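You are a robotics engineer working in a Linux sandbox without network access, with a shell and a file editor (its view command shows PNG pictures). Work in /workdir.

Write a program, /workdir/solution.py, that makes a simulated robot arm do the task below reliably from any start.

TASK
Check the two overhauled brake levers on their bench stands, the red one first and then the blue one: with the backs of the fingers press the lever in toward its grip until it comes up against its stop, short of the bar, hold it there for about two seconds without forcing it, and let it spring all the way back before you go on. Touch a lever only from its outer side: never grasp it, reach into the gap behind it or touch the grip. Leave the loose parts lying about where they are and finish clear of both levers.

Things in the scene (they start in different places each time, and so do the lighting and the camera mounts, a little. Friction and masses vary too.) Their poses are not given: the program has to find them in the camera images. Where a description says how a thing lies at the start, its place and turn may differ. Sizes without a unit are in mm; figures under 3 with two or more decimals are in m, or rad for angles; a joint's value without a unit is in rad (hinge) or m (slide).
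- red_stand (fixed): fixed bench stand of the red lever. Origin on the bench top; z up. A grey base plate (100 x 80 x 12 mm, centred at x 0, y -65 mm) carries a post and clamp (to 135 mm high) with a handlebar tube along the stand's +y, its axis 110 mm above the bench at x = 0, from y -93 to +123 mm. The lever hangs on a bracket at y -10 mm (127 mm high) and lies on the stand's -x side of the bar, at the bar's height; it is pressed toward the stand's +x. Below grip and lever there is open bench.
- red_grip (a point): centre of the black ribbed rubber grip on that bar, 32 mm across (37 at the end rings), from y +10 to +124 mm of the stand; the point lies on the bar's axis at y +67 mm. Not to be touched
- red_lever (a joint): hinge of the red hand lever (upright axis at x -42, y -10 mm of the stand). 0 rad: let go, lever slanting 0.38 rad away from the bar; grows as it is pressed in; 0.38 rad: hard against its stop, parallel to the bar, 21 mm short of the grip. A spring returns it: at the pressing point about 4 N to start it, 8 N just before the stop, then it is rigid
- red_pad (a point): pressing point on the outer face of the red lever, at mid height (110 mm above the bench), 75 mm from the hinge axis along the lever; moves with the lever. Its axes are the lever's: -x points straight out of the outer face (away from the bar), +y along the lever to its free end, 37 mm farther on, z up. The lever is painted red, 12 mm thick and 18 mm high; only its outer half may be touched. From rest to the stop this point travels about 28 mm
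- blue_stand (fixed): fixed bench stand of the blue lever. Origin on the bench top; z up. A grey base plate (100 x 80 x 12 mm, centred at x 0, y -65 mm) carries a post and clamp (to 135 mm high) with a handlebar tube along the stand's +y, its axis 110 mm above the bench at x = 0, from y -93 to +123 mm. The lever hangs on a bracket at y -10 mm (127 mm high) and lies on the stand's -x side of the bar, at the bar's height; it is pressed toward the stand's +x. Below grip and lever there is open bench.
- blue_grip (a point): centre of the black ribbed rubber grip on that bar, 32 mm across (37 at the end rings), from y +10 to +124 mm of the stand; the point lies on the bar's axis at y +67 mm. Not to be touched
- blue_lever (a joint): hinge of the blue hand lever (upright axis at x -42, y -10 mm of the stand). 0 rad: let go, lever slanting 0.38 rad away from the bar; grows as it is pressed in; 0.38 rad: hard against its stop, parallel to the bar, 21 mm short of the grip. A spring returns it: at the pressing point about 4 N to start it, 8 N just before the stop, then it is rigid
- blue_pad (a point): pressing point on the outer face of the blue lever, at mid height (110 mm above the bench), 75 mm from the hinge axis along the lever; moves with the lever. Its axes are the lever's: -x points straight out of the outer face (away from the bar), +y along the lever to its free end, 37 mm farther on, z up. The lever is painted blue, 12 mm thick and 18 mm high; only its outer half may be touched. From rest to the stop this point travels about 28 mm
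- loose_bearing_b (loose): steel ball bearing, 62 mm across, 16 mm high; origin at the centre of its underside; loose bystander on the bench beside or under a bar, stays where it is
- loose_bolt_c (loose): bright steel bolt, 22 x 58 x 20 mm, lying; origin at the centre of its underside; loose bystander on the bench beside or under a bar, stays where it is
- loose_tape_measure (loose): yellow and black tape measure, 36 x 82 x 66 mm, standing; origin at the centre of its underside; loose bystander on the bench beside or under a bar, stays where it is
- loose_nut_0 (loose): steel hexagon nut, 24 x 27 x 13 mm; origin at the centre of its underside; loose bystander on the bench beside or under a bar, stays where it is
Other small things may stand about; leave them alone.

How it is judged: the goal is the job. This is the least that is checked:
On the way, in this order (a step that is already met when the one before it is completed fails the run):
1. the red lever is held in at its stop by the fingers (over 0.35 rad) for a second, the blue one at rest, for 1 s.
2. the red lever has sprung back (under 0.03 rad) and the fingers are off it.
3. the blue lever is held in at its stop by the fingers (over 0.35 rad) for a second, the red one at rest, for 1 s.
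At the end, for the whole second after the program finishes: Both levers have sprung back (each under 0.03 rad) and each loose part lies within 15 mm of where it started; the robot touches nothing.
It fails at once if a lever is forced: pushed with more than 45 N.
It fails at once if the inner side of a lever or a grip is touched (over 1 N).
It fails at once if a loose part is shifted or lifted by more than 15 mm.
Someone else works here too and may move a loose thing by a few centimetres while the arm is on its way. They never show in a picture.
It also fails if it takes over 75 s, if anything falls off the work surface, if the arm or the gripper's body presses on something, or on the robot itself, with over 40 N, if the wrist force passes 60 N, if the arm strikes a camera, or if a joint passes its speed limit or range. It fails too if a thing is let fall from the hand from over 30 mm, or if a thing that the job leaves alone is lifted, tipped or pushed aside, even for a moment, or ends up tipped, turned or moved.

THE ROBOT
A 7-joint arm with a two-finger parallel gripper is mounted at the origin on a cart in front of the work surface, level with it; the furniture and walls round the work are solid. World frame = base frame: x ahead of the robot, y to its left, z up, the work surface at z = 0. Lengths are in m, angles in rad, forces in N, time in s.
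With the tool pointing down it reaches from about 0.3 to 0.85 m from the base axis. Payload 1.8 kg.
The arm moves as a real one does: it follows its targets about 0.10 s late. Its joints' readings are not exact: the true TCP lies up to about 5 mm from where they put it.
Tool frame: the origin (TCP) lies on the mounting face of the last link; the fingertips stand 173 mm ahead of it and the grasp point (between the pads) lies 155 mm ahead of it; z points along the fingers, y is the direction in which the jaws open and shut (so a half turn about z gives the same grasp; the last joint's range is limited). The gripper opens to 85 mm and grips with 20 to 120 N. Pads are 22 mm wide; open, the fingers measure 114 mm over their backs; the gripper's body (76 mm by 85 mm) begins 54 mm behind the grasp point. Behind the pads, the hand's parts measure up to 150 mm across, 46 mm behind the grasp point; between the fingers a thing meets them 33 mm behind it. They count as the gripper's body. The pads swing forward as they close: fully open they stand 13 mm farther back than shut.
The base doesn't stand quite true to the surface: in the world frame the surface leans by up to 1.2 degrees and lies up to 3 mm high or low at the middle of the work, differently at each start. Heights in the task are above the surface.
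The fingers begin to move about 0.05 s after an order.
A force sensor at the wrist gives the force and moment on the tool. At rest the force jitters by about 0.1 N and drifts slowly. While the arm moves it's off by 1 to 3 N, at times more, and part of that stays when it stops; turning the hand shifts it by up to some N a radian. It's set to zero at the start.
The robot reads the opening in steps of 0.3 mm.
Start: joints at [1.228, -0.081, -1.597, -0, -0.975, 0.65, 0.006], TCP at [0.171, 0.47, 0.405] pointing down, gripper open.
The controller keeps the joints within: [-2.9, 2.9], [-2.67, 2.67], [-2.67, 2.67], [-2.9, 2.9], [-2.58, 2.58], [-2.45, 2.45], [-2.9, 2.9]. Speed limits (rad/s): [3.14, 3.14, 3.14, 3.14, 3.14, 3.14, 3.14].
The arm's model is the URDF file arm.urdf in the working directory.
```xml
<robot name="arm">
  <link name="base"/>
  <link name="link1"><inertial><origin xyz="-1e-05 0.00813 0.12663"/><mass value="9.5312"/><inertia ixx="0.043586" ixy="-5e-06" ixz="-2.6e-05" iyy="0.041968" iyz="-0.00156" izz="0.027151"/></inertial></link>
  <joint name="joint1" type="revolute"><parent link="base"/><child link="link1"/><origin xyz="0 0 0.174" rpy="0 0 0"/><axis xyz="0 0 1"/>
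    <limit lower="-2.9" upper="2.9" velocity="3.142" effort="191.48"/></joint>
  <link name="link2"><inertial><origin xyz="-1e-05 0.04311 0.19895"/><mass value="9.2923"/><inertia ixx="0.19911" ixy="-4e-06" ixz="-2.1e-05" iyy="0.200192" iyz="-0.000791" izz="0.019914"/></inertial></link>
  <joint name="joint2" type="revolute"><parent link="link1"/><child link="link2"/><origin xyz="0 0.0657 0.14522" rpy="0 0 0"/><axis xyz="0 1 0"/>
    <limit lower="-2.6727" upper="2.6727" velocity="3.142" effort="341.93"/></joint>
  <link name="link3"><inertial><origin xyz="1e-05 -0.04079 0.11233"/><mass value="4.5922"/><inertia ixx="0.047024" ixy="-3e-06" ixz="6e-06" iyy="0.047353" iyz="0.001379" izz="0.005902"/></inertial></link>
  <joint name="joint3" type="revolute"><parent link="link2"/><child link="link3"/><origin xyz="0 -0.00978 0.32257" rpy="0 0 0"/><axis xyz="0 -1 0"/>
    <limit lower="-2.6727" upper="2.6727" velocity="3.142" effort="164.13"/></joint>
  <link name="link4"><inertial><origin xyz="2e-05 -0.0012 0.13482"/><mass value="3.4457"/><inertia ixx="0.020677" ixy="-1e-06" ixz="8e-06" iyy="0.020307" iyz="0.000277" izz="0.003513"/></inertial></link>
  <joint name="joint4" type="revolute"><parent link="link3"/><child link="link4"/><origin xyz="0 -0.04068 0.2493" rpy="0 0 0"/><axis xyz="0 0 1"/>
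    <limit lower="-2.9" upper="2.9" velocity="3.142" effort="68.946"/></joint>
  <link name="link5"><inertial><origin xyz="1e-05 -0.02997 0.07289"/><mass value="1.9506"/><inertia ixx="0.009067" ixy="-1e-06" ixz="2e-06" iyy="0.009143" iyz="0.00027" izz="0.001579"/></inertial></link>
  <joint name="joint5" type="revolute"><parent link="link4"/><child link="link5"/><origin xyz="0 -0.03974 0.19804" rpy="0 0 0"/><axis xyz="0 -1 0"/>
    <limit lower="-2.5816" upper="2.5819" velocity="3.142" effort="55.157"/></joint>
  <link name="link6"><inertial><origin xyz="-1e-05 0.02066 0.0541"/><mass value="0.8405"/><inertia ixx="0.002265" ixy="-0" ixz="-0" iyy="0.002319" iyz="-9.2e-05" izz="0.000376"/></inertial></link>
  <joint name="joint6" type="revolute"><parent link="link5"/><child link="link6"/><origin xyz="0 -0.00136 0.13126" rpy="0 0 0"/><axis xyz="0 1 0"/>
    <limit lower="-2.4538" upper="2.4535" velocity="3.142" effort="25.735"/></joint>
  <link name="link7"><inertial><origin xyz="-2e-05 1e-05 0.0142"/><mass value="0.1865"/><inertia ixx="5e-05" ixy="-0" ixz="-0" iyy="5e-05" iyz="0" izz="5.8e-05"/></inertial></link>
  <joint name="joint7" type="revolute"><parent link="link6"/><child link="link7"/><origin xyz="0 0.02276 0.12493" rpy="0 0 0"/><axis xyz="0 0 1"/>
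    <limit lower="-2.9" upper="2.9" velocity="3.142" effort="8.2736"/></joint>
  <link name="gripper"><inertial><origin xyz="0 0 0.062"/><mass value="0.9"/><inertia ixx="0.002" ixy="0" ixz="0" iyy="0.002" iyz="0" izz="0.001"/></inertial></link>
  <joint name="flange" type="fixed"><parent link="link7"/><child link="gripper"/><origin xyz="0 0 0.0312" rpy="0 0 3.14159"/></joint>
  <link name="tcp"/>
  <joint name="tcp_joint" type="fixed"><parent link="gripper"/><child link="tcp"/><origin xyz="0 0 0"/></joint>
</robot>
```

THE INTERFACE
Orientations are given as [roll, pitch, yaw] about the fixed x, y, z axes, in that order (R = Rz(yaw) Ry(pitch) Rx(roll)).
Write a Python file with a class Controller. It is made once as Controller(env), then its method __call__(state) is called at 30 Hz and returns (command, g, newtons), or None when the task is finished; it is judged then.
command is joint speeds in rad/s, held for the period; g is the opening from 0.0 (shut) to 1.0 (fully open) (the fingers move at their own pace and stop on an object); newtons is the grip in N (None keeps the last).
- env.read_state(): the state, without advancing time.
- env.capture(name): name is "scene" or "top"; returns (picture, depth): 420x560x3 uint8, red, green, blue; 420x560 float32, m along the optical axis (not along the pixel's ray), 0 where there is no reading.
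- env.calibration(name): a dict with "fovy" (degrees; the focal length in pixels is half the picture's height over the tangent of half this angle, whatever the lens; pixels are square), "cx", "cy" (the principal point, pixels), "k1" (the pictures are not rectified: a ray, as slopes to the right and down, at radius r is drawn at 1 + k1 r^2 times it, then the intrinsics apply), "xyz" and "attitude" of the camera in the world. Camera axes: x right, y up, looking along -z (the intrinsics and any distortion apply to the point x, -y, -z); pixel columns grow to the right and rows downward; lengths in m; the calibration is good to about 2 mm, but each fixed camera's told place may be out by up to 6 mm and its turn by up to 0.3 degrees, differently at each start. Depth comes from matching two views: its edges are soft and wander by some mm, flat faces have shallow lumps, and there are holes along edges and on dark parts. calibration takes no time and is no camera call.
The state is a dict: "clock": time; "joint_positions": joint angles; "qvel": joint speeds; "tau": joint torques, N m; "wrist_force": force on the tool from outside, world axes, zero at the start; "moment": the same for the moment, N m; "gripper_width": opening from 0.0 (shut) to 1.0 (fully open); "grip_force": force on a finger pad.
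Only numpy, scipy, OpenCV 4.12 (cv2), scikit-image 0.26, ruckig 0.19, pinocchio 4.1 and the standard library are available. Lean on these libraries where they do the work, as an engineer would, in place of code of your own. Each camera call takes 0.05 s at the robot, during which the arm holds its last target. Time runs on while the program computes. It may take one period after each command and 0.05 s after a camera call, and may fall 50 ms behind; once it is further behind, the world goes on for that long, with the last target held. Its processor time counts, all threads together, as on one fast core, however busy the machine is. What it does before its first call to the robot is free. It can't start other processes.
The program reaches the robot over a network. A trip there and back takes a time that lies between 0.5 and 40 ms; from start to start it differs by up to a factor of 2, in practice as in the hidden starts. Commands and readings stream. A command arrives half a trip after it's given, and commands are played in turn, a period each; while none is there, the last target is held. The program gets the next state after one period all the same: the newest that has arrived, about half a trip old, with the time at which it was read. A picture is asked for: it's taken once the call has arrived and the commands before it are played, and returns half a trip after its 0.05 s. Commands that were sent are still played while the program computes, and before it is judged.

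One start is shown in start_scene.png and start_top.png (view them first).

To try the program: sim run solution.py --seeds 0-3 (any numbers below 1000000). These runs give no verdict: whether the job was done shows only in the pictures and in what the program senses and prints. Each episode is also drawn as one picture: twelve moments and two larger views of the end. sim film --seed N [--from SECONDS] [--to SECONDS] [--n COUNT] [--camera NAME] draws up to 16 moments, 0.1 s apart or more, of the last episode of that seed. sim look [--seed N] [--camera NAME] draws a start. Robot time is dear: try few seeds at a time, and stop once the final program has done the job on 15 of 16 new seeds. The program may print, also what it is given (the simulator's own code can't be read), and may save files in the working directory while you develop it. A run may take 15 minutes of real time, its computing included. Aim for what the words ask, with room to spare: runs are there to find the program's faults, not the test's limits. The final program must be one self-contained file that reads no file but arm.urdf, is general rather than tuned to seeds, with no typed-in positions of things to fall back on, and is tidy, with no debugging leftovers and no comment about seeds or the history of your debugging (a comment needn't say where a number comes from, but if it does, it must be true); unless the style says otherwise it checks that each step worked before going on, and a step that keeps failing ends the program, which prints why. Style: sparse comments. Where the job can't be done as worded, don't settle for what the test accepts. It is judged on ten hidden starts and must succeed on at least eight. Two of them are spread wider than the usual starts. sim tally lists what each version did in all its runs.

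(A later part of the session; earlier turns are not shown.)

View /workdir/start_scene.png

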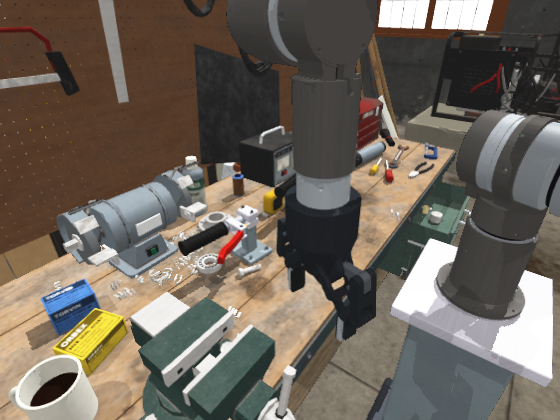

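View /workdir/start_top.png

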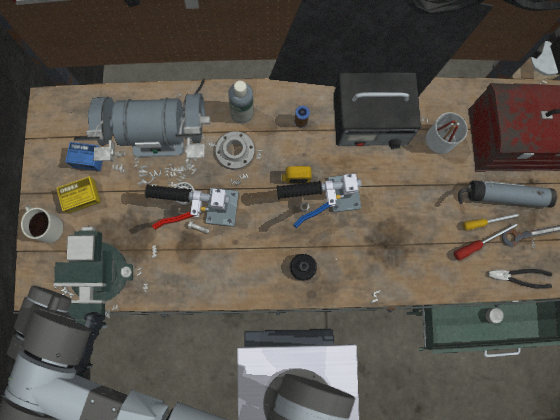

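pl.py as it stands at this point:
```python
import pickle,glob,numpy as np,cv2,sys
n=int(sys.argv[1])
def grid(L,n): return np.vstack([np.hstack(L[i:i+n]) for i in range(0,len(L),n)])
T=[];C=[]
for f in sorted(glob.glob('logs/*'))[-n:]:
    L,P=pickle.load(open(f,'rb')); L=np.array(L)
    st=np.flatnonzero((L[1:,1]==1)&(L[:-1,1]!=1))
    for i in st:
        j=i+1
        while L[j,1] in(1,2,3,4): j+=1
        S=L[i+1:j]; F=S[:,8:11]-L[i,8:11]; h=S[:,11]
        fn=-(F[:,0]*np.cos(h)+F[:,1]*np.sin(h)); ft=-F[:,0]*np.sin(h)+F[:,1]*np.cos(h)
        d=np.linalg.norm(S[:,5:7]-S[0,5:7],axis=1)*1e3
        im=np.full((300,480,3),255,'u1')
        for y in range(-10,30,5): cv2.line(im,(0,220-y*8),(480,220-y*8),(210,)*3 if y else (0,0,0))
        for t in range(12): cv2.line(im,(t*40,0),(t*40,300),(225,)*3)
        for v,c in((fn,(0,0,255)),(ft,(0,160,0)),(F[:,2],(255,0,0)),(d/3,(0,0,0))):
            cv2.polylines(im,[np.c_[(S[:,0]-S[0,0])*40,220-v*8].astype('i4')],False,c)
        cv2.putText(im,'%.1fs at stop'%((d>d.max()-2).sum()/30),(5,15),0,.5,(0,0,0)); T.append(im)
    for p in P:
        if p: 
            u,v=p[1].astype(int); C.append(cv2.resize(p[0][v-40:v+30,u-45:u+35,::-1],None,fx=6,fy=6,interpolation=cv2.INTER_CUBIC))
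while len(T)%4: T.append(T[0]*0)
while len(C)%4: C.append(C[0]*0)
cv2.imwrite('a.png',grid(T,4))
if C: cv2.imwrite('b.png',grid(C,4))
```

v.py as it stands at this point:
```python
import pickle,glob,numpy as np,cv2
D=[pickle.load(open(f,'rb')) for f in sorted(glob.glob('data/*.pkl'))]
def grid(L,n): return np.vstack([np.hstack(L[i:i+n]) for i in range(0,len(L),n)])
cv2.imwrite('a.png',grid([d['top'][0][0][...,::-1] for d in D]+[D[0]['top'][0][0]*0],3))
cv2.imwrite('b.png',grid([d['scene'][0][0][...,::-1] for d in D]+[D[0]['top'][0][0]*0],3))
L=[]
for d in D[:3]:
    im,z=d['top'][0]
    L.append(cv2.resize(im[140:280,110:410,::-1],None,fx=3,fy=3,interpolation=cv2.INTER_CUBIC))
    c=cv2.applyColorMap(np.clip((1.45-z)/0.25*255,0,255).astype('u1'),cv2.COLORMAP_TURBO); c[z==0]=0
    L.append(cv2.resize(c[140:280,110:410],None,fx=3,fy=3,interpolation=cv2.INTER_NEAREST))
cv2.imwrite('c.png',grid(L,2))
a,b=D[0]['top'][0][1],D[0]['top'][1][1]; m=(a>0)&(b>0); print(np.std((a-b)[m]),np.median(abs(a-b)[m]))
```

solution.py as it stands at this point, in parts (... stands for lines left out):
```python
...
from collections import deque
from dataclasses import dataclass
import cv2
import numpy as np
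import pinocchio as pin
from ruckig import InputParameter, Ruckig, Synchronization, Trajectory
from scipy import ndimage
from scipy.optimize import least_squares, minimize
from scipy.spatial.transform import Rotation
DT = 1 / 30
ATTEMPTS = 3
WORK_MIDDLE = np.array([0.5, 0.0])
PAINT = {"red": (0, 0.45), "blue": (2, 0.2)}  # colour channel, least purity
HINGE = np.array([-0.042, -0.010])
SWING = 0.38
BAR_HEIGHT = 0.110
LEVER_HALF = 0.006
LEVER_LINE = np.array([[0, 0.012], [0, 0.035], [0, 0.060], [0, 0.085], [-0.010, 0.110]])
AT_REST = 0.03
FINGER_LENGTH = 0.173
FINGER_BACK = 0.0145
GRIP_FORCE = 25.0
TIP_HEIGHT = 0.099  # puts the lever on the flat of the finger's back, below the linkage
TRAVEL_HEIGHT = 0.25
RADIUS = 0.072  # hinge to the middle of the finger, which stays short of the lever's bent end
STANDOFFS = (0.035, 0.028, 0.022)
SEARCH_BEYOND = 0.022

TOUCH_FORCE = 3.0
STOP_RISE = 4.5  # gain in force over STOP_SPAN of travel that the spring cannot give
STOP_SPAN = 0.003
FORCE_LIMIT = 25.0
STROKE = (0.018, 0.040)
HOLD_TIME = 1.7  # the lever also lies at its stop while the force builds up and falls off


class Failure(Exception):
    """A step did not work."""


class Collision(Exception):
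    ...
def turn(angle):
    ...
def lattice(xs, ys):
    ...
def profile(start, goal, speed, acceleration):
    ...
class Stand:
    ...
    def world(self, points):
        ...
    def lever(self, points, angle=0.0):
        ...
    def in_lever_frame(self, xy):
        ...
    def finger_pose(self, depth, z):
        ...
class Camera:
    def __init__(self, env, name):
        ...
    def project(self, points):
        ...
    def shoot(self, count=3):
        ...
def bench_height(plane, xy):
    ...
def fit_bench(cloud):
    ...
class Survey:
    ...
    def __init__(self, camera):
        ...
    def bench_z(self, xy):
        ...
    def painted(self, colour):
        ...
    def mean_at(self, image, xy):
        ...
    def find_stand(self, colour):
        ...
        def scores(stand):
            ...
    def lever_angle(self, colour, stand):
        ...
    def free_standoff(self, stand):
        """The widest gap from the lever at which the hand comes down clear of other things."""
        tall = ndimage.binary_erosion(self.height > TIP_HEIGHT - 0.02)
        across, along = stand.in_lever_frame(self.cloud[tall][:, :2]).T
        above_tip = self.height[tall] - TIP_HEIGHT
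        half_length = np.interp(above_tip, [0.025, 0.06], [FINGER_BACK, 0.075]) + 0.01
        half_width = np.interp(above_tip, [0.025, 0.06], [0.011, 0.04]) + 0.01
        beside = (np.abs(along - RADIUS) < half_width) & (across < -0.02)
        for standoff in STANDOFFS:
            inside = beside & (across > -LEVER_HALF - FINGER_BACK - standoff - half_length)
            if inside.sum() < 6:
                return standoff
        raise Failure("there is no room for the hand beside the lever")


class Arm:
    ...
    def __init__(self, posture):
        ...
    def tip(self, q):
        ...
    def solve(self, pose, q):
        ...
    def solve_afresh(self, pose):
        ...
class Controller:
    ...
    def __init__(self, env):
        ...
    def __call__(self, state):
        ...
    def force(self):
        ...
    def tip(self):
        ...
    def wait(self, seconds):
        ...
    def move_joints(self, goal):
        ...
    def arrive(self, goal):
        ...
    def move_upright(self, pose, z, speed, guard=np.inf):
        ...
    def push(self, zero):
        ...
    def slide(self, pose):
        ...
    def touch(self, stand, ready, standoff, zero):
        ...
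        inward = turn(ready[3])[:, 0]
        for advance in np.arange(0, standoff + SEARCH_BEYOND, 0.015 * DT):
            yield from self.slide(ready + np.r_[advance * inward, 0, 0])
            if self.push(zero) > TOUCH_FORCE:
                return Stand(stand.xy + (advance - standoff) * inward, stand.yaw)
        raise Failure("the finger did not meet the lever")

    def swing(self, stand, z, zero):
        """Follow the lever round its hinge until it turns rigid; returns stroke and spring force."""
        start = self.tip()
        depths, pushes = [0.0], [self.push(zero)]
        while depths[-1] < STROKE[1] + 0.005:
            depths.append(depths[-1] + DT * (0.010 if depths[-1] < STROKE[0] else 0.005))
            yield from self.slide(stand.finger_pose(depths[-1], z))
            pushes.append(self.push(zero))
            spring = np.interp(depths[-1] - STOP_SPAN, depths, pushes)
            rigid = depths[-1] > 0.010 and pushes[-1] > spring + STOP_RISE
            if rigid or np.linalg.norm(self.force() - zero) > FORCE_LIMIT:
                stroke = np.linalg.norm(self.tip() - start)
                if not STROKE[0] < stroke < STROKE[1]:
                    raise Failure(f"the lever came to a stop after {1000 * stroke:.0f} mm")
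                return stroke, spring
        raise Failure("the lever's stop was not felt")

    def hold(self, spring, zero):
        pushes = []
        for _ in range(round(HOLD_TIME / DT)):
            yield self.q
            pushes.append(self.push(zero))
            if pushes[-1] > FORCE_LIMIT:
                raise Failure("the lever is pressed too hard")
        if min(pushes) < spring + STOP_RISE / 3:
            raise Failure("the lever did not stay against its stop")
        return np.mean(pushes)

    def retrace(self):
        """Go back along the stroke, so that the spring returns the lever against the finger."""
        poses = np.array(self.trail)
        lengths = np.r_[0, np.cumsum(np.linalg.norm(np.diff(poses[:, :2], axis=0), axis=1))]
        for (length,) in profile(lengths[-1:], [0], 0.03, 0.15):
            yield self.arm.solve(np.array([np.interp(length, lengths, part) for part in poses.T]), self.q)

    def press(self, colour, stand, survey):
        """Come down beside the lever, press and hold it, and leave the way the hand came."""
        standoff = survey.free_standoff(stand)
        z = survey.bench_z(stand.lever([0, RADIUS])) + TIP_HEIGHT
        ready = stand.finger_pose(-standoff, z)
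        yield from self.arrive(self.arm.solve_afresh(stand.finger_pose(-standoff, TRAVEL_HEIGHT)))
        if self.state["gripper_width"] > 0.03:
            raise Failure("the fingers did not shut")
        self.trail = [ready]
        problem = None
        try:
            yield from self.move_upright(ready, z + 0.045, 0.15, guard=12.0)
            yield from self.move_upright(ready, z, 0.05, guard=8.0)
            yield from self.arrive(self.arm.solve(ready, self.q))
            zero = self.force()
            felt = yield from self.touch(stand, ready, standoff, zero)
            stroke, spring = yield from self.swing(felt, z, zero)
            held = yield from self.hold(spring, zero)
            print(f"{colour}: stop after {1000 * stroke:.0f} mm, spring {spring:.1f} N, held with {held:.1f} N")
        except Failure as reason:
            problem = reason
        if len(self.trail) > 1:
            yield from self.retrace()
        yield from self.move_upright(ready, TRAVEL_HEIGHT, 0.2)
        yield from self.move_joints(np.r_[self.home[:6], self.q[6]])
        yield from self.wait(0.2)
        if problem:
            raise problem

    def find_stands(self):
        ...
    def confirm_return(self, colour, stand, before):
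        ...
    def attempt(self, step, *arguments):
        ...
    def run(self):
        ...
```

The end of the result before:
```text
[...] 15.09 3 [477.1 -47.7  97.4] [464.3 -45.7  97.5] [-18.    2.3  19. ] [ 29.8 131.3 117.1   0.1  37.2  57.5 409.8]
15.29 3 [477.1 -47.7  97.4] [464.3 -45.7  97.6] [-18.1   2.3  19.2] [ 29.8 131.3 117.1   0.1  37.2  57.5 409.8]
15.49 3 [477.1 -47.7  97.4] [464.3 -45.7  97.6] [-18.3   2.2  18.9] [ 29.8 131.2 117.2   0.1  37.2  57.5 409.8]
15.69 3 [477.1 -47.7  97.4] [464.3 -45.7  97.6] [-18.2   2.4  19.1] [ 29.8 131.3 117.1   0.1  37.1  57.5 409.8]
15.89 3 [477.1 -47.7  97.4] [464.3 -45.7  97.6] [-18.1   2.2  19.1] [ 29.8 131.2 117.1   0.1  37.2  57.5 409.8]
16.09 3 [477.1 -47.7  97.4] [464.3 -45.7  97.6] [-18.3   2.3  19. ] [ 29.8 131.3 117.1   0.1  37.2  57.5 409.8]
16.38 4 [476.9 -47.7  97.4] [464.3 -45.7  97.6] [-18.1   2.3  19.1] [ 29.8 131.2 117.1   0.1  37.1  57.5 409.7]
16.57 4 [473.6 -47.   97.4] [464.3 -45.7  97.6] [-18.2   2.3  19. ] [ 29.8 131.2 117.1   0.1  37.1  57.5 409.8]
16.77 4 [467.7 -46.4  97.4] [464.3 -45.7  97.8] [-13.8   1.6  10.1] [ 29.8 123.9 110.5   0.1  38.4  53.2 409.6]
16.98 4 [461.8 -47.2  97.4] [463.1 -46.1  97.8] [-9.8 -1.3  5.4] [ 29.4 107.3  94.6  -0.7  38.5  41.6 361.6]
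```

```bash
cd /workdir; python - <<'E'
s=open('solution.py').read()
a=s.index("    def swing(self"); b=s.index("    def hold(self")
s=s[:a]+'''    def swing(self, stand, z, zero):
        """Follow the lever round its hinge until the tip stalls; returns stroke and spring force."""
        start = self.tip()
        lift = 0.0
        depths, strokes, pushes = [0.0], [0.0], [self.push(zero)]
        while strokes[-1] < STROKE[1] and depths[-1] < 1.5 * STROKE[1]:
            load = self.force() - zero
            # The flexing wrist would drag the lever downward, so the height yields to that load.
            lift = np.clip(lift + YIELD_RATE * load[2] * DT, -0.003, 0.008)
            depths.append(depths[-1] + DT * (0.010 if strokes[-1] < STROKE[0] else 0.006))
            yield from self.slide(stand.finger_pose(depths[-1], z + lift))
            strokes.append(max(strokes[-1], np.linalg.norm((self.tip() - start)[:2])))
            pushes.append(self.push(zero))
            since = np.searchsorted(strokes, strokes[-1] - STALL_SPAN)
            stalled = strokes[-1] > 0.010 and depths[-1] - depths[since] > 2 * STALL_SPAN
            if stalled and pushes[-1] > pushes[since] + STOP_RISE:
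                if strokes[-1] < STROKE[0]:
                    raise Failure(f"the lever sticks after {1000 * strokes[-1]:.0f} mm")
                return strokes[-1], pushes[since]
            if np.linalg.norm(load) > FORCE_LIMIT:
                raise Failure("the lever is too stiff")
        raise Failure("the lever's stop was not felt")

'''+s[b:]
s=s.replace('''STOP_RISE = 4.5  # gain in force over STOP_SPAN of travel that the spring cannot give
STOP_SPAN = 0.003
FORCE_LIMIT = 25.0
''','''STALL_SPAN = 0.001
STOP_RISE = 3.0  # gain in force within STALL_SPAN of travel, which the spring cannot give
FORCE_LIMIT = 28.0
YIELD_RATE = 0.0006  # m/s per N
''').replace("HOLD_TIME = 1.7","HOLD_TIME = 1.5")
s=s.replace('''        tall = ndimage.binary_erosion(self.height > TIP_HEIGHT - 0.02)
''','''        below_parked_arm = self.height < 0.19
        tall = ndimage.binary_erosion((self.height > TIP_HEIGHT - 0.02) & below_parked_arm)
''')
open('solution.py','w').write(s)
E
sed -i 's/PICS=True/PICS=False/' wrap.txt; cat solution.py wrap.txt > dbg.py; sim run dbg.py --seeds 2-5; python pl.py 4
```

View /workdir/a.png

```text
seed 2: ran (41.96 s, 0.09 s of it while the program computed)
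  peaks (forces smoothed over 0.04 s; joint_speed as a share of its limit): {'wrist_N': 15.26, 'joint_speed': 0.35}
  printed:
      stand [0.43 0.28] -0.17 standoff 0.035 shift 0.0 z err -0.3 q7 -1.00
    red: stop after 29 mm, spring 9.9 N, held with 14.0 N
    red: back at -0.001 rad
      stand [ 0.517 -0.119] 0.03 standoff 0.035 shift 1.0 z err -0.2 q7 1.00
    blue: stop after 28 mm, spring 8.8 N, held with 12.6 N
    blue: back at -0.000 rad
    Both levers checked
seed 3: ran (43.73 s, 0.08 s of it while the program computed)
  peaks (forces smoothed over 0.04 s; joint_speed as a share of its limit): {'wrist_N': 14.23, 'joint_speed': 0.35}
  printed:
      stand [ 0.512 -0.121] -0.21 standoff 0.035 shift 6.5 z err -0.1 q7 1.29
    red: stop after 27 mm, spring 9.8 N, held with 13.5 N
    red: back at -0.000 rad
      stand [0.506 0.199] 0.16 standoff 0.035 shift 9.0 z err -0.1 q7 1.55
    blue: stop after 27 mm, spring 10.0 N, held with 13.8 N
    blue: back at 0.006 rad
    Both levers checked
seed 4: ran (43.83 s, 0.06 s of it while the program computed)
  peaks (forces smoothed over 0.04 s; joint_speed as a share of its limit): {'wrist_N': 16.0, 'joint_speed': 0.35}
  printed:
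      stand [ 0.496 -0.084] -0.41 standoff 0.035 shift 12.5 z err -0.3 q7 -1.54
    red: stop after 29 mm, spring 10.8 N, held with 14.8 N
    red: back at -0.001 rad
      stand [0.489 0.175] -0.1 standoff 0.035 shift 10.0 z err -0.3 q7 -1.33
    blue: stop after 29 mm, spring 9.9 N, held with 14.1 N
    blue: back at 0.000 rad
    Both levers checked
seed 5: ran (42.74 s, 0.06 s of it while the program computed)
  peaks (forces smoothed over 0.04 s; joint_speed as a share of its limit): {'wrist_N': 15.36, 'joint_speed': 0.35}
  printed:
      stand [0.5   0.309] -0.25 standoff 0.035 shift 3.0 z err 0.0 q7 -0.97
    red: stop after 28 mm, spring 9.9 N, held with 14.3 N
    red: back at 0.004 rad
      stand [ 0.551 -0.281] -0.05 standoff 0.035 shift 7.0 z err 0.0 q7 0.80
    blue: stop after 29 mm, spring 8.6 N, held with 12.6 N
    blue: back at 0.001 rad
    Both levers checked
seed 2 drawn, picture: /workdir/pics/film_18_2.png
seed 3 drawn, picture: /workdir/pics/film_18_3.png
seed 4 drawn, picture: /workdir/pics/film_18_4.png
seed 5 drawn, picture: /workdir/pics/film_18_5.png
4 run
```

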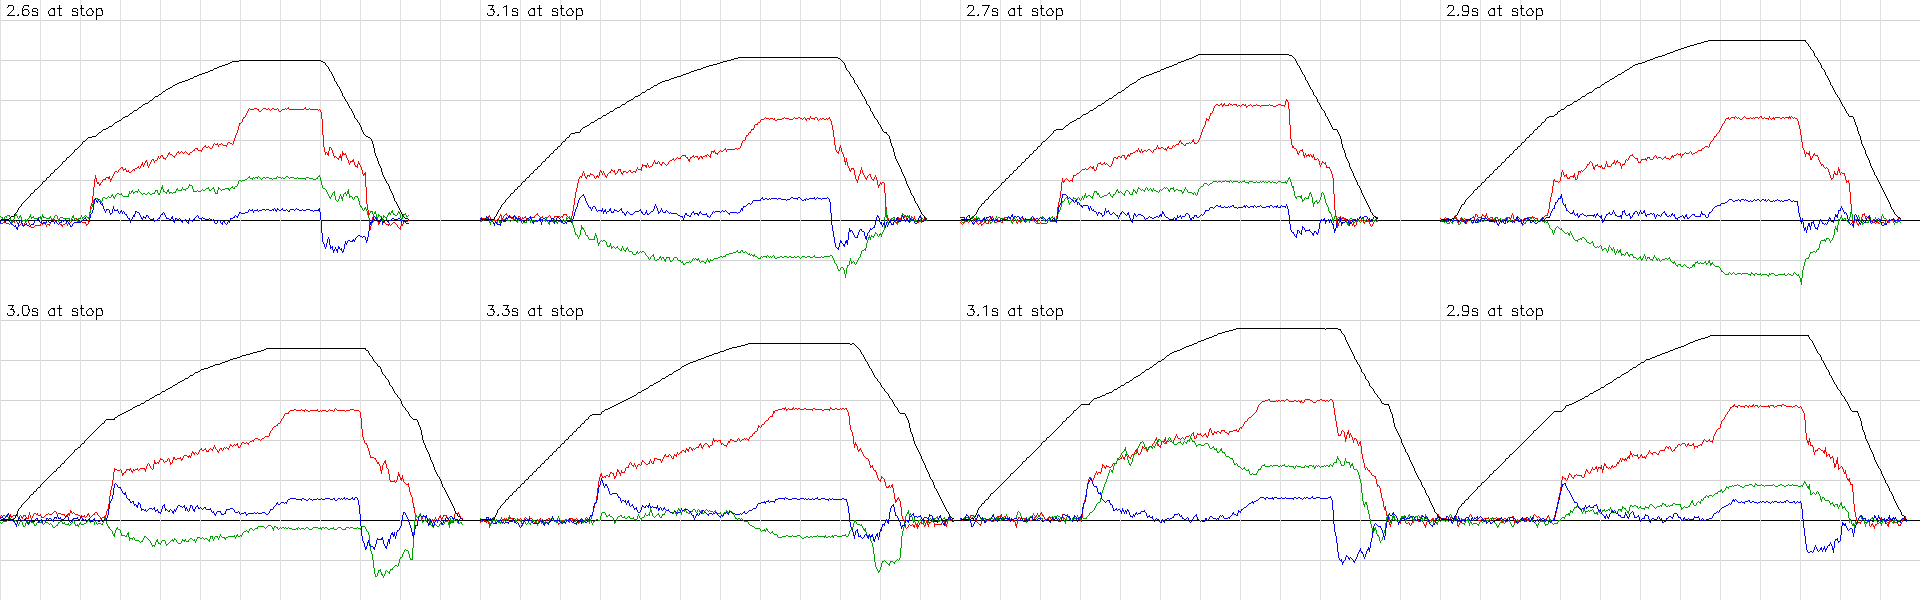

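```bash
cd /workdir; python - <<'E'
s=open('solution.py').read()
a=s.index("    def press(self"); 
s=s[:a]+'''    def press(self, colour):
        """Find the lever, press and hold it, and park; returns its stand and its angle beforehand."""
        survey = Survey(self.camera)
        stand = survey.find_stand(colour)
        rest = survey.lever_angle(colour, stand)
        standoff = survey.free_standoff(stand)
        z = survey.bench_z(stand.lever([0, RADIUS])) + TIP_HEIGHT
        ready = stand.finger_pose(-standoff, z)
        above = self.arm.solve_afresh(stand.finger_pose(-standoff, TRAVEL_HEIGHT))
        self.trail = [ready]
        problem = None
        try:
            yield from self.arrive(above)
            if self.state["gripper_width"] > 0.03:
                raise Failure("the fingers did not shut")
            yield from self.move_upright(ready, z + 0.045, 0.15, guard=12.0)
            yield from self.move_upright(ready, z, 0.05, guard=8.0)
            yield from self.arrive(self.arm.solve(ready, self.q))
            zero = self.force()
            felt = yield from self.touch(stand, ready, standoff, zero)
            stroke, spring = yield from self.swing(felt, z, zero)
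            held = yield from self.hold(spring, zero)
            print(f"{colour}: stop after {1000 * stroke:.0f} mm, spring {spring:.1f} N, held with {held:.1f} N")
        except Failure as reason:
            problem = reason
        if len(self.trail) > 1:
            yield from self.retrace()
        yield from self.move_upright(ready, TRAVEL_HEIGHT, 0.2)
        yield from self.move_joints(np.r_[self.home[:6], self.q[6]])
        if problem:
            raise problem
        return stand, rest

    def confirm_return(self, colour, stand, rest):
        yield from self.wait(0.2)
        angle = Survey(self.camera).lever_angle(colour, stand) - rest
        if angle > AT_REST:
            raise Failure(f"the {colour} lever has not sprung back: it stands at {angle:.2f} rad")
        print(f"{colour}: back at {angle:.3f} rad")

    def attempt(self, step, *arguments):
        for _ in range(ATTEMPTS - 1):
            try:
                return (yield from step(*arguments))
            except Failure as reason:
                print(f"Trying again: {reason}")
                yield from self.wait(0.3)
        return (yield from step(*arguments))

    def run(self):
        for colour in ("red", "blue"):
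            stand, rest = yield from self.attempt(self.press, colour)
            yield from self.attempt(self.confirm_return, colour, stand, rest)
        self.opening = 1.0
        yield from self.wait(0.8)
        print("Both levers checked")
'''
s=s.replace("HOLD_TIME = 1.5","HOLD_TIME = 1.35").replace("SEARCH_BEYOND = 0.022","SEARCH_BEYOND = 0.028")
open('solution.py','w').write(s)
E
cat > t2.py <<'E'
import pickle,glob,itertools
from solution import *
D=[pickle.load(open(f,'rb')) for f in sorted(glob.glob('data/*.pkl'))]
rng=np.random.default_rng(0)
class Env:
    def __init__(s,d,g,haze): s.d=d; s.it=itertools.cycle(d['top']); s.g=g; s.h=haze
    def calibration(s,n): return s.d[n+'_cal']
    def capture(s,n):
        i,z=next(s.it); return np.clip(i*np.array(s.g)+s.h+rng.normal(0,3,i.shape),0,255).astype('u1'),z
ref={}
for g,h in [((1,1,1),0),((.4,.4,.4),0),((1.8,1.8,1.8),0),((1.2,1,.8),0),((1.3,1,.72),0),((.8,1,1.25),0),((1,1,1),40),((1,1,1),70)]:
    e=[];bad=0
    for k,d in enumerate(D):
        S=Survey(Camera(Env(d,g,h),'top'))
        for c in PAINT:
            try:
                st=S.find_stand(c); p=st.lever([0,.072]); r=ref.setdefault((k,c),(st,S.lever_angle(c,st))); assert S.free_standoff(st)==.035
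                e.append([np.linalg.norm(p-r[0].lever([0,.072]))*1e3,abs(S.lever_angle(c,r[0])-r[1])])
            except Failure as x: bad+=1; why=x
    print(g,h,'fail',bad,why if bad else '',np.max(e,0).round(3))
q0=D[0]['state']['joint_positions']; A=Arm(q0); mz=1; Q=[]; bad=0
for x,y,yaw in itertools.product((.38,.5,.65),(-.4,-.15,.1,.4),(-.9,-.4,0,.4,.9)):
    st=Stand(np.array([x,y]),yaw)
    try:
        q=A.solve_afresh(st.finger_pose(-.035,.25)); mz=min(mz,min(A.tip(q0+(q-q0)*t)[2] for t in np.linspace(0,1,20)))
        for p in [st.finger_pose(-.035,z) for z in(.2,.15,.1)]+[st.finger_pose(d,.1) for d in(0,.015,.04)]: q=A.solve(p,q); Q.append(q)
    except Failure: bad+=1; print(x,y,yaw)
print(bad,mz,np.min(Q,0).round(2),np.max(Q,0).round(2))
E
python t2.py
```

```text
(1, 1, 1) 0 fail 0  [0. 0.]
(0.4, 0.4, 0.4) 0 fail 0  [1.617 0.003]
(1.8, 1.8, 1.8) 0 fail 0  [1.916 0.009]
(1.2, 1, 0.8) 0 fail 0  [1.596 0.008]
(1.3, 1, 0.72) 0 fail 8 no blue lever in view [0.685 0.007]
(0.8, 1, 1.25) 0 fail 5 nothing in view has the shape of the blue stand [0.945 0.005]
(1, 1, 1) 40 fail 0  [1.649 0.009]
(1, 1, 1) 70 fail 0  [1.777 0.011]
0 0.22199114375625645 [-1.03 -0.77 -2.31 -0.   -1.33  0.29 -1.55] [ 1.04  0.94 -0.66  0.   -0.51  1.11  1.92]
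```

```bash
cd /workdir; sim run solution.py --seeds 100-107
```

```text
seed 100: ran (42.65 s, 0.05 s of it while the program computed)
  peaks (forces smoothed over 0.04 s; joint_speed as a share of its limit): {'wrist_N': 17.31, 'joint_speed': 0.35}
  printed:
    red: stop after 25 mm, spring 12.2 N, held with 16.5 N
    red: back at 0.002 rad
    blue: stop after 27 mm, spring 9.0 N, held with 13.2 N
    blue: back at 0.004 rad
    Both levers checked
seed 101: ran (43.86 s, 0.06 s of it while the program computed)
  peaks (forces smoothed over 0.04 s; joint_speed as a share of its limit): {'wrist_N': 13.57, 'joint_speed': 0.35}
  printed:
    red: stop after 28 mm, spring 9.3 N, held with 13.0 N
    red: back at 0.000 rad
    blue: stop after 28 mm, spring 9.3 N, held with 13.1 N
    blue: back at -0.001 rad
    Both levers checked
seed 102: ran (42.28 s, 0.06 s of it while the program computed)
  peaks (forces smoothed over 0.04 s; joint_speed as a share of its limit): {'wrist_N': 15.87, 'joint_speed': 0.35}
  printed:
    red: stop after 30 mm, spring 8.2 N, held with 11.9 N
    red: back at -0.002 rad
    blue: stop after 28 mm, spring 10.1 N, held with 14.6 N
    blue: back at -0.001 rad
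    Both levers checked
seed 103: ran (44.88 s, 0.07 s of it while the program computed)
  peaks (forces smoothed over 0.04 s; joint_speed as a share of its limit): {'wrist_N': 13.22, 'joint_speed': 0.35}
  printed:
    red: stop after 33 mm, spring 7.3 N, held with 11.1 N
    red: back at -0.002 rad
    blue: stop after 32 mm, spring 8.0 N, held with 12.3 N
    blue: back at -0.000 rad
    Both levers checked
seed 104: ran (46.06 s, 0.12 s of it while the program computed)
  peaks (forces smoothed over 0.04 s; joint_speed as a share of its limit): {'wrist_N': 15.54, 'joint_speed': 0.35}
  printed:
    red: stop after 30 mm, spring 9.4 N, held with 13.8 N
    red: back at 0.001 rad
    blue: stop after 28 mm, spring 9.3 N, held with 13.0 N
    blue: back at -0.001 rad
    Both levers checked
seed 105: ran (41.64 s, 0.1 s of it while the program computed)
  peaks (forces smoothed over 0.04 s; joint_speed as a share of its limit): {'wrist_N': 13.52, 'joint_speed': 0.35}
  printed:
    red: stop after 30 mm, spring 8.5 N, held with 12.7 N
    red: back at -0.000 rad
    blue: stop after 30 mm, spring 8.3 N, held with 12.4 N
    blue: back at 0.002 rad
    Both levers checked
seed 106: ran (44.48 s)
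  peaks (forces smoothed over 0.04 s; joint_speed as a share of its limit): {'wrist_N': 13.88, 'joint_speed': 0.35}
  printed:
    red: stop after 28 mm, spring 8.6 N, held with 12.4 N
    red: back at -0.001 rad
    blue: stop after 29 mm, spring 8.6 N, held with 12.5 N
    blue: back at -0.002 rad
    Both levers checked
seed 107: ran (44.63 s, 0.15 s of it while the program computed)
  peaks (forces smoothed over 0.04 s; joint_speed as a share of its limit): {'wrist_N': 14.28, 'joint_speed': 0.35}
  printed:
    red: stop after 26 mm, spring 10.0 N, held with 13.7 N
    red: back at 0.000 rad
    blue: stop after 28 mm, spring 8.8 N, held with 12.7 N
    blue: back at 0.001 rad
    Both levers checked
seed 100 drawn, picture: /workdir/pics/film_26_100.png
seed 101 drawn, picture: /workdir/pics/film_26_101.png
seed 102 drawn, picture: /workdir/pics/film_26_102.png
seed 103 drawn, picture: /workdir/pics/film_26_103.png
seed 104 drawn, picture: /workdir/pics/film_26_104.png
seed 105 drawn, picture: /workdir/pics/film_26_105.png
seed 106 drawn, picture: /workdir/pics/film_26_106.png
seed 107 drawn, picture: /workdir/pics/film_26_107.png
8 run
```

```bash
cd /workdir; sim run solution.py --seeds 108-115; sim film --seed 103 --from 8 --to 19 --n 12
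```

View /workdir/pics/film_26_100.png

```text
seed 108: ran (43.24 s, 0.17 s of it while the program computed)
  peaks (forces smoothed over 0.04 s; joint_speed as a share of its limit): {'wrist_N': 16.57, 'joint_speed': 0.35}
  printed:
    red: stop after 26 mm, spring 10.9 N, held with 15.3 N
    red: back at 0.002 rad
    blue: stop after 28 mm, spring 8.7 N, held with 12.8 N
    blue: back at -0.002 rad
    Both levers checked
seed 109: ran (44.86 s, 0.19 s of it while the program computed)
  peaks (forces smoothed over 0.04 s; joint_speed as a share of its limit): {'wrist_N': 14.21, 'joint_speed': 0.35}
  printed:
    red: stop after 27 mm, spring 8.9 N, held with 12.8 N
    red: back at 0.001 rad
    blue: stop after 26 mm, spring 9.9 N, held with 13.7 N
    blue: back at -0.001 rad
    Both levers checked
seed 110: ran (45.61 s, 0.05 s of it while the program computed)
  peaks (forces smoothed over 0.04 s; joint_speed as a share of its limit): {'wrist_N': 13.1, 'joint_speed': 0.35}
  printed:
    red: stop after 31 mm, spring 7.9 N, held with 11.8 N
    red: back at 0.002 rad
    blue: stop after 29 mm, spring 8.6 N, held with 12.3 N
    blue: back at 0.005 rad
    Both levers checked
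seed 111: ran (43.57 s, 0.11 s of it while the program computed)
  peaks (forces smoothed over 0.04 s; joint_speed as a share of its limit): {'wrist_N': 17.18, 'joint_speed': 0.35}
  printed:
    red: stop after 26 mm, spring 11.4 N, held with 15.5 N
    red: back at -0.004 rad
    blue: stop after 28 mm, spring 8.4 N, held with 12.5 N
    blue: back at 0.002 rad
    Both levers checked
seed 112: ran (43.48 s, 0.12 s of it while the program computed)
  peaks (forces smoothed over 0.04 s; joint_speed as a share of its limit): {'wrist_N': 14.01, 'joint_speed': 0.35}
  printed:
    red: stop after 30 mm, spring 9.0 N, held with 13.2 N
    red: back at 0.000 rad
    blue: stop after 31 mm, spring 8.3 N, held with 12.4 N
    blue: back at 0.002 rad
    Both levers checked
seed 113: ran (42.32 s)
  peaks (forces smoothed over 0.04 s; joint_speed as a share of its limit): {'wrist_N': 16.15, 'joint_speed': 0.35}
  printed:
    red: stop after 28 mm, spring 10.1 N, held with 14.5 N
    red: back at 0.001 rad
    blue: stop after 29 mm, spring 9.3 N, held with 13.3 N
    blue: back at 0.000 rad
    Both levers checked
seed 114: ran (45.32 s, 0.06 s of it while the program computed)
  peaks (forces smoothed over 0.04 s; joint_speed as a share of its limit): {'wrist_N': 17.73, 'joint_speed': 0.35}
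  printed:
    red: stop after 30 mm, spring 8.1 N, held with 12.2 N
    red: back at -0.001 rad
    blue: stop after 25 mm, spring 12.4 N, held with 16.4 N
    blue: back at -0.000 rad
    Both levers checked
seed 115: ran (43.64 s, 0.11 s of it while the program computed)
  peaks (forces smoothed over 0.04 s; joint_speed as a share of its limit): {'wrist_N': 16.12, 'joint_speed': 0.35}
  printed:
    red: stop after 31 mm, spring 7.8 N, held with 11.9 N
    red: back at -0.000 rad
    blue: stop after 27 mm, spring 10.5 N, held with 15.1 N
    blue: back at 0.001 rad
    Both levers checked
seed 108 drawn, picture: /workdir/pics/film_34_108.png
seed 109 drawn, picture: /workdir/pics/film_34_109.png
seed 110 drawn, picture: /workdir/pics/film_34_110.png
seed 111 drawn, picture: /workdir/pics/film_34_111.png
seed 112 drawn, picture: /workdir/pics/film_34_112.png
seed 113 drawn, picture: /workdir/pics/film_34_113.png
seed 114 drawn, picture: /workdir/pics/film_34_114.png
seed 115 drawn, picture: /workdir/pics/film_34_115.png
8 run
picture: /workdir/pics/part_1_103.png
```

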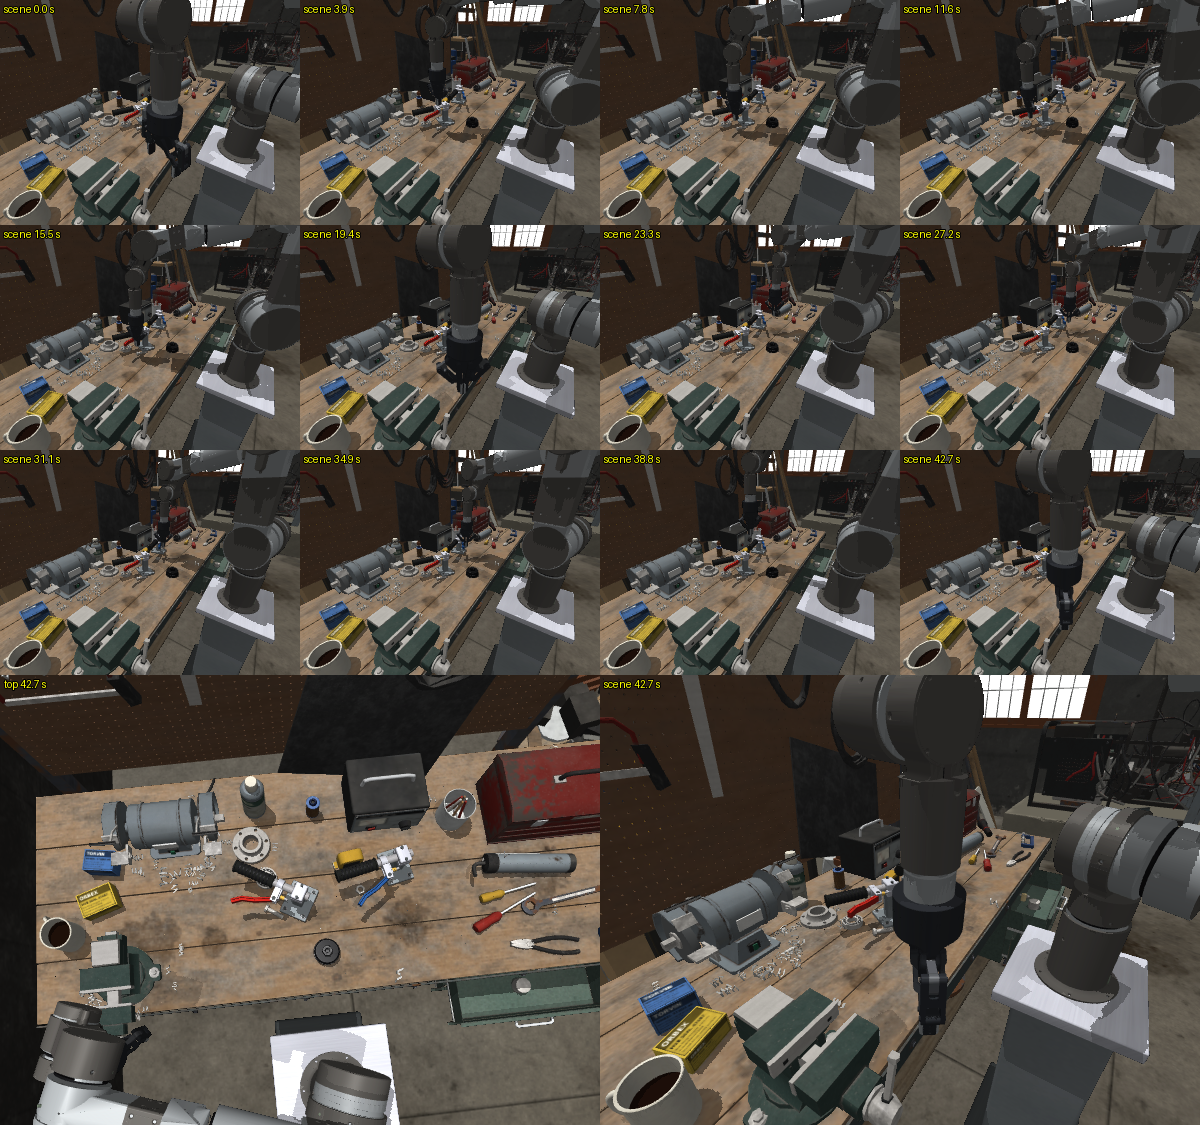

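View /workdir/pics/part_1_103.png

```bash
cd /workdir; sim tally; rm -rf data logs log_*.pkl exp*.py percep.py dbg.py wrap.txt grab.py v.py p.py t.py t2.py pl.py grip.png a.png b.png c.png __pycache__; ls; sed -n '1,50p;255,350p' solution.py
```

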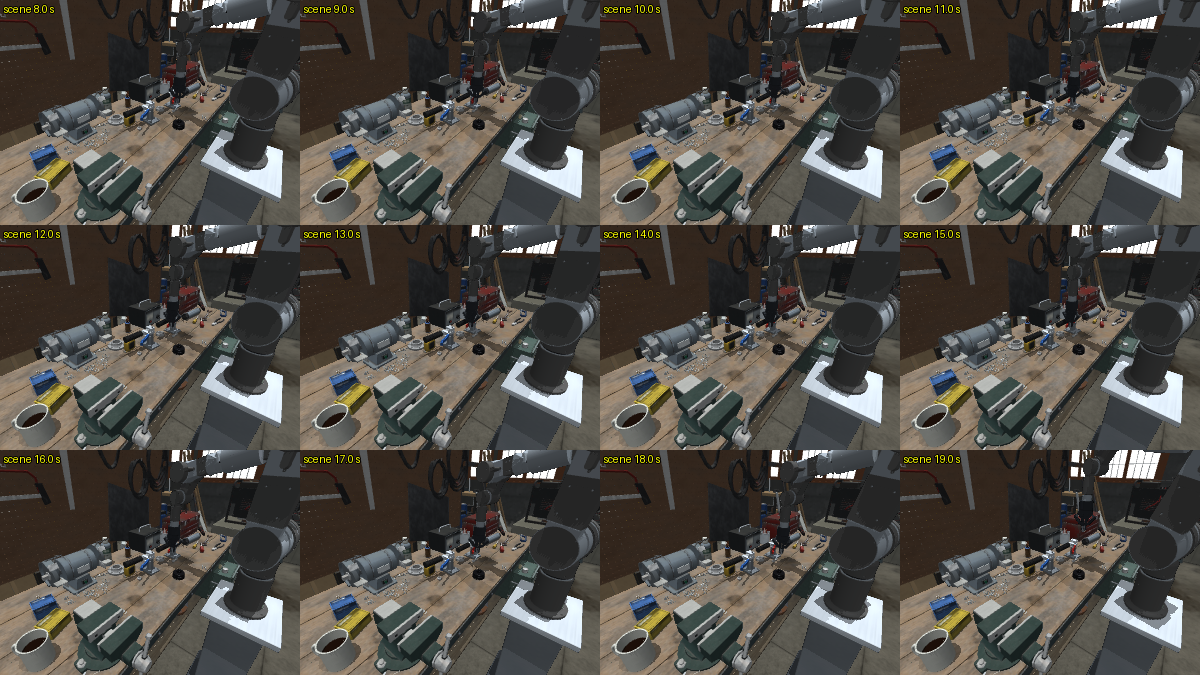

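```text
version 1, grab.py: 8 runs, on seeds 0-7; peak wrist force 1 N, highest fall 0 mm, largest shift of a thing to be left alone 0 mm
version 2, exp.py: 1 runs, on seeds 0; peak wrist force 16 N, highest fall 0 mm, largest shift of a thing to be left alone 0 mm
version 3, exp2.py: 1 runs, on seeds 0; peak wrist force 8 N, highest fall 0 mm, largest shift of a thing to be left alone 0 mm
version 4, dbg.py: 4 runs, on seeds 0-3; peak wrist force 26 N, highest fall 0 mm, largest shift of a thing to be left alone 0 mm
version 5, dbg.py: 4 runs, on seeds 2-5; peak wrist force 16 N, highest fall 0 mm, largest shift of a thing to be left alone 0 mm
version 6, solution.py as it stands: 16 runs, on seeds 100-115; peak wrist force 18 N, highest fall 0 mm, largest shift of a thing to be left alone 0 mm
arm.urdf
pics
solution.py
start_scene.png
start_top.png
"""Press the red and then the blue brake lever to its stop with the back of a shut finger."""
from collections import deque
from dataclasses import dataclass

import cv2
import numpy as np
import pinocchio as pin
from ruckig import InputParameter, Ruckig, Synchronization, Trajectory
from scipy import ndimage
from scipy.optimize import least_squares, minimize
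from scipy.spatial.transform import Rotation

DT = 1 / 30
ATTEMPTS = 3
WORK_MIDDLE = np.array([0.5, 0.0])
PAINT = {"red": (0, 0.45), "blue": (2, 0.2)}  # colour channel, least purity

HINGE = np.array([-0.042, -0.010])
SWING = 0.38
BAR_HEIGHT = 0.110
LEVER_HALF = 0.006
LEVER_LINE = np.array([[0, 0.012], [0, 0.035], [0, 0.060], [0, 0.085], [-0.010, 0.110]])
AT_REST = 0.03

FINGER_LENGTH = 0.173
FINGER_BACK = 0.0145
GRIP_FORCE = 25.0
TIP_HEIGHT = 0.099  # puts the lever on the flat of the finger's back, below the linkage
TRAVEL_HEIGHT = 0.25
RADIUS = 0.072  # hinge to the middle of the finger, which stays short of the lever's bent end
STANDOFFS = (0.035, 0.028, 0.022)
SEARCH_BEYOND = 0.028

TOUCH_FORCE = 3.0
STALL_SPAN = 0.001
STOP_RISE = 3.0  # gain in force within STALL_SPAN of travel, which the spring cannot give
FORCE_LIMIT = 28.0
YIELD_RATE = 0.0006  # m/s per N
STROKE = (0.018, 0.040)
HOLD_TIME = 1.35  # the lever also lies at its stop while the force builds up and falls off


class Failure(Exception):
    """A step did not work."""


class Collision(Exception):
    """The arm met something where no way back is known."""


        return q

    def solve_afresh(self, pose):
        q = self.posture.copy()
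        x, y, _ = self.tip(q)
        q[0] += np.arctan2(pose[1], pose[0]) - np.arctan2(y, x)
        q[6] = 0
        return self.solve(pose, q)


class Controller:
    """Steps are generators that yield the joint targets of each period."""

    def __init__(self, env):
        self.camera = Camera(env, "top")
        self.state = env.read_state()
        self.q = np.array(self.state["joint_positions"])
        self.home = self.q.copy()
        self.arm = Arm(self.home)
        self.forces = deque([self.state["wrist_force"]], maxlen=3)
        self.opening = 0.0
        self.trail = []
        self.job = self.run()

    def __call__(self, state):
        self.state = state
        self.forces.append(state["wrist_force"])
        try:
            target = next(self.job)
        except StopIteration:
            return None
        except (Failure, Collision) as reason:
            print(f"Stopped: {reason}")
            return None
        speeds = np.clip((target - self.q) / DT, -2.0, 2.0)
        self.q = self.q + speeds * DT
        return speeds, self.opening, GRIP_FORCE

    def force(self):
        return np.median(self.forces, 0)

    def tip(self):
        return self.arm.tip(self.state["joint_positions"])

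    def wait(self, seconds):
        for _ in range(round(seconds / DT)):
            yield self.q

    def move_joints(self, goal):
        zero = self.force()
        for q in profile(self.q, goal, 1.1, 2.0):
            if np.linalg.norm(self.force() - zero) > FORCE_LIMIT:
                raise Collision("the hand met something on its way")
            yield q

    def arrive(self, goal):
        """Move to goal and take out any standing error between targets and readings."""
        for _ in range(ATTEMPTS):
            yield from self.move_joints(goal)
            yield from self.wait(0.45)
            if np.linalg.norm(self.tip() - self.arm.tip(goal)) < 0.0025:
                return
            self.q = np.array(self.state["joint_positions"])
        if np.linalg.norm(self.tip() - self.arm.tip(goal)) > 0.006:
            raise Failure("the arm does not reach its target")

    def move_upright(self, pose, z, speed, guard=np.inf):
        zero = self.force()
        for (level,) in profile([self.arm.tip(self.q)[2]], [z], speed, 0.5):
            if np.linalg.norm(self.force() - zero) > guard:
                raise Failure("the hand met something on its way down")
            yield self.arm.solve(np.r_[pose[:2], level, pose[3]], self.q)

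    def push(self, zero):
        """Force with which the finger pushes along its heading."""
        return (zero - self.force())[:2] @ turn(self.trail[-1][3])[:, 0]

    def slide(self, pose):
        """Go to the next pose of a stroke, noting it for the way back."""
        self.trail.append(pose)
        yield self.arm.solve(pose, self.q)

    def touch(self, stand, ready, standoff, zero):
        """Close in until the lever is felt; returns the stand shifted to where that was."""
        inward = turn(ready[3])[:, 0]
        for advance in np.arange(0, standoff + SEARCH_BEYOND, 0.015 * DT):
            yield from self.slide(ready + np.r_[advance * inward, 0, 0])
            if self.push(zero) > TOUCH_FORCE:
                return Stand(stand.xy + (advance - standoff) * inward, stand.yaw)
        raise Failure("the finger did not meet the lever")

    def swing(self, stand, z, zero):
        """Follow the lever round its hinge until the tip stalls; returns stroke and spring force."""
        start = self.tip()
        lift = 0.0
        depths, strokes, pushes = [0.0], [0.0], [self.push(zero)]
```

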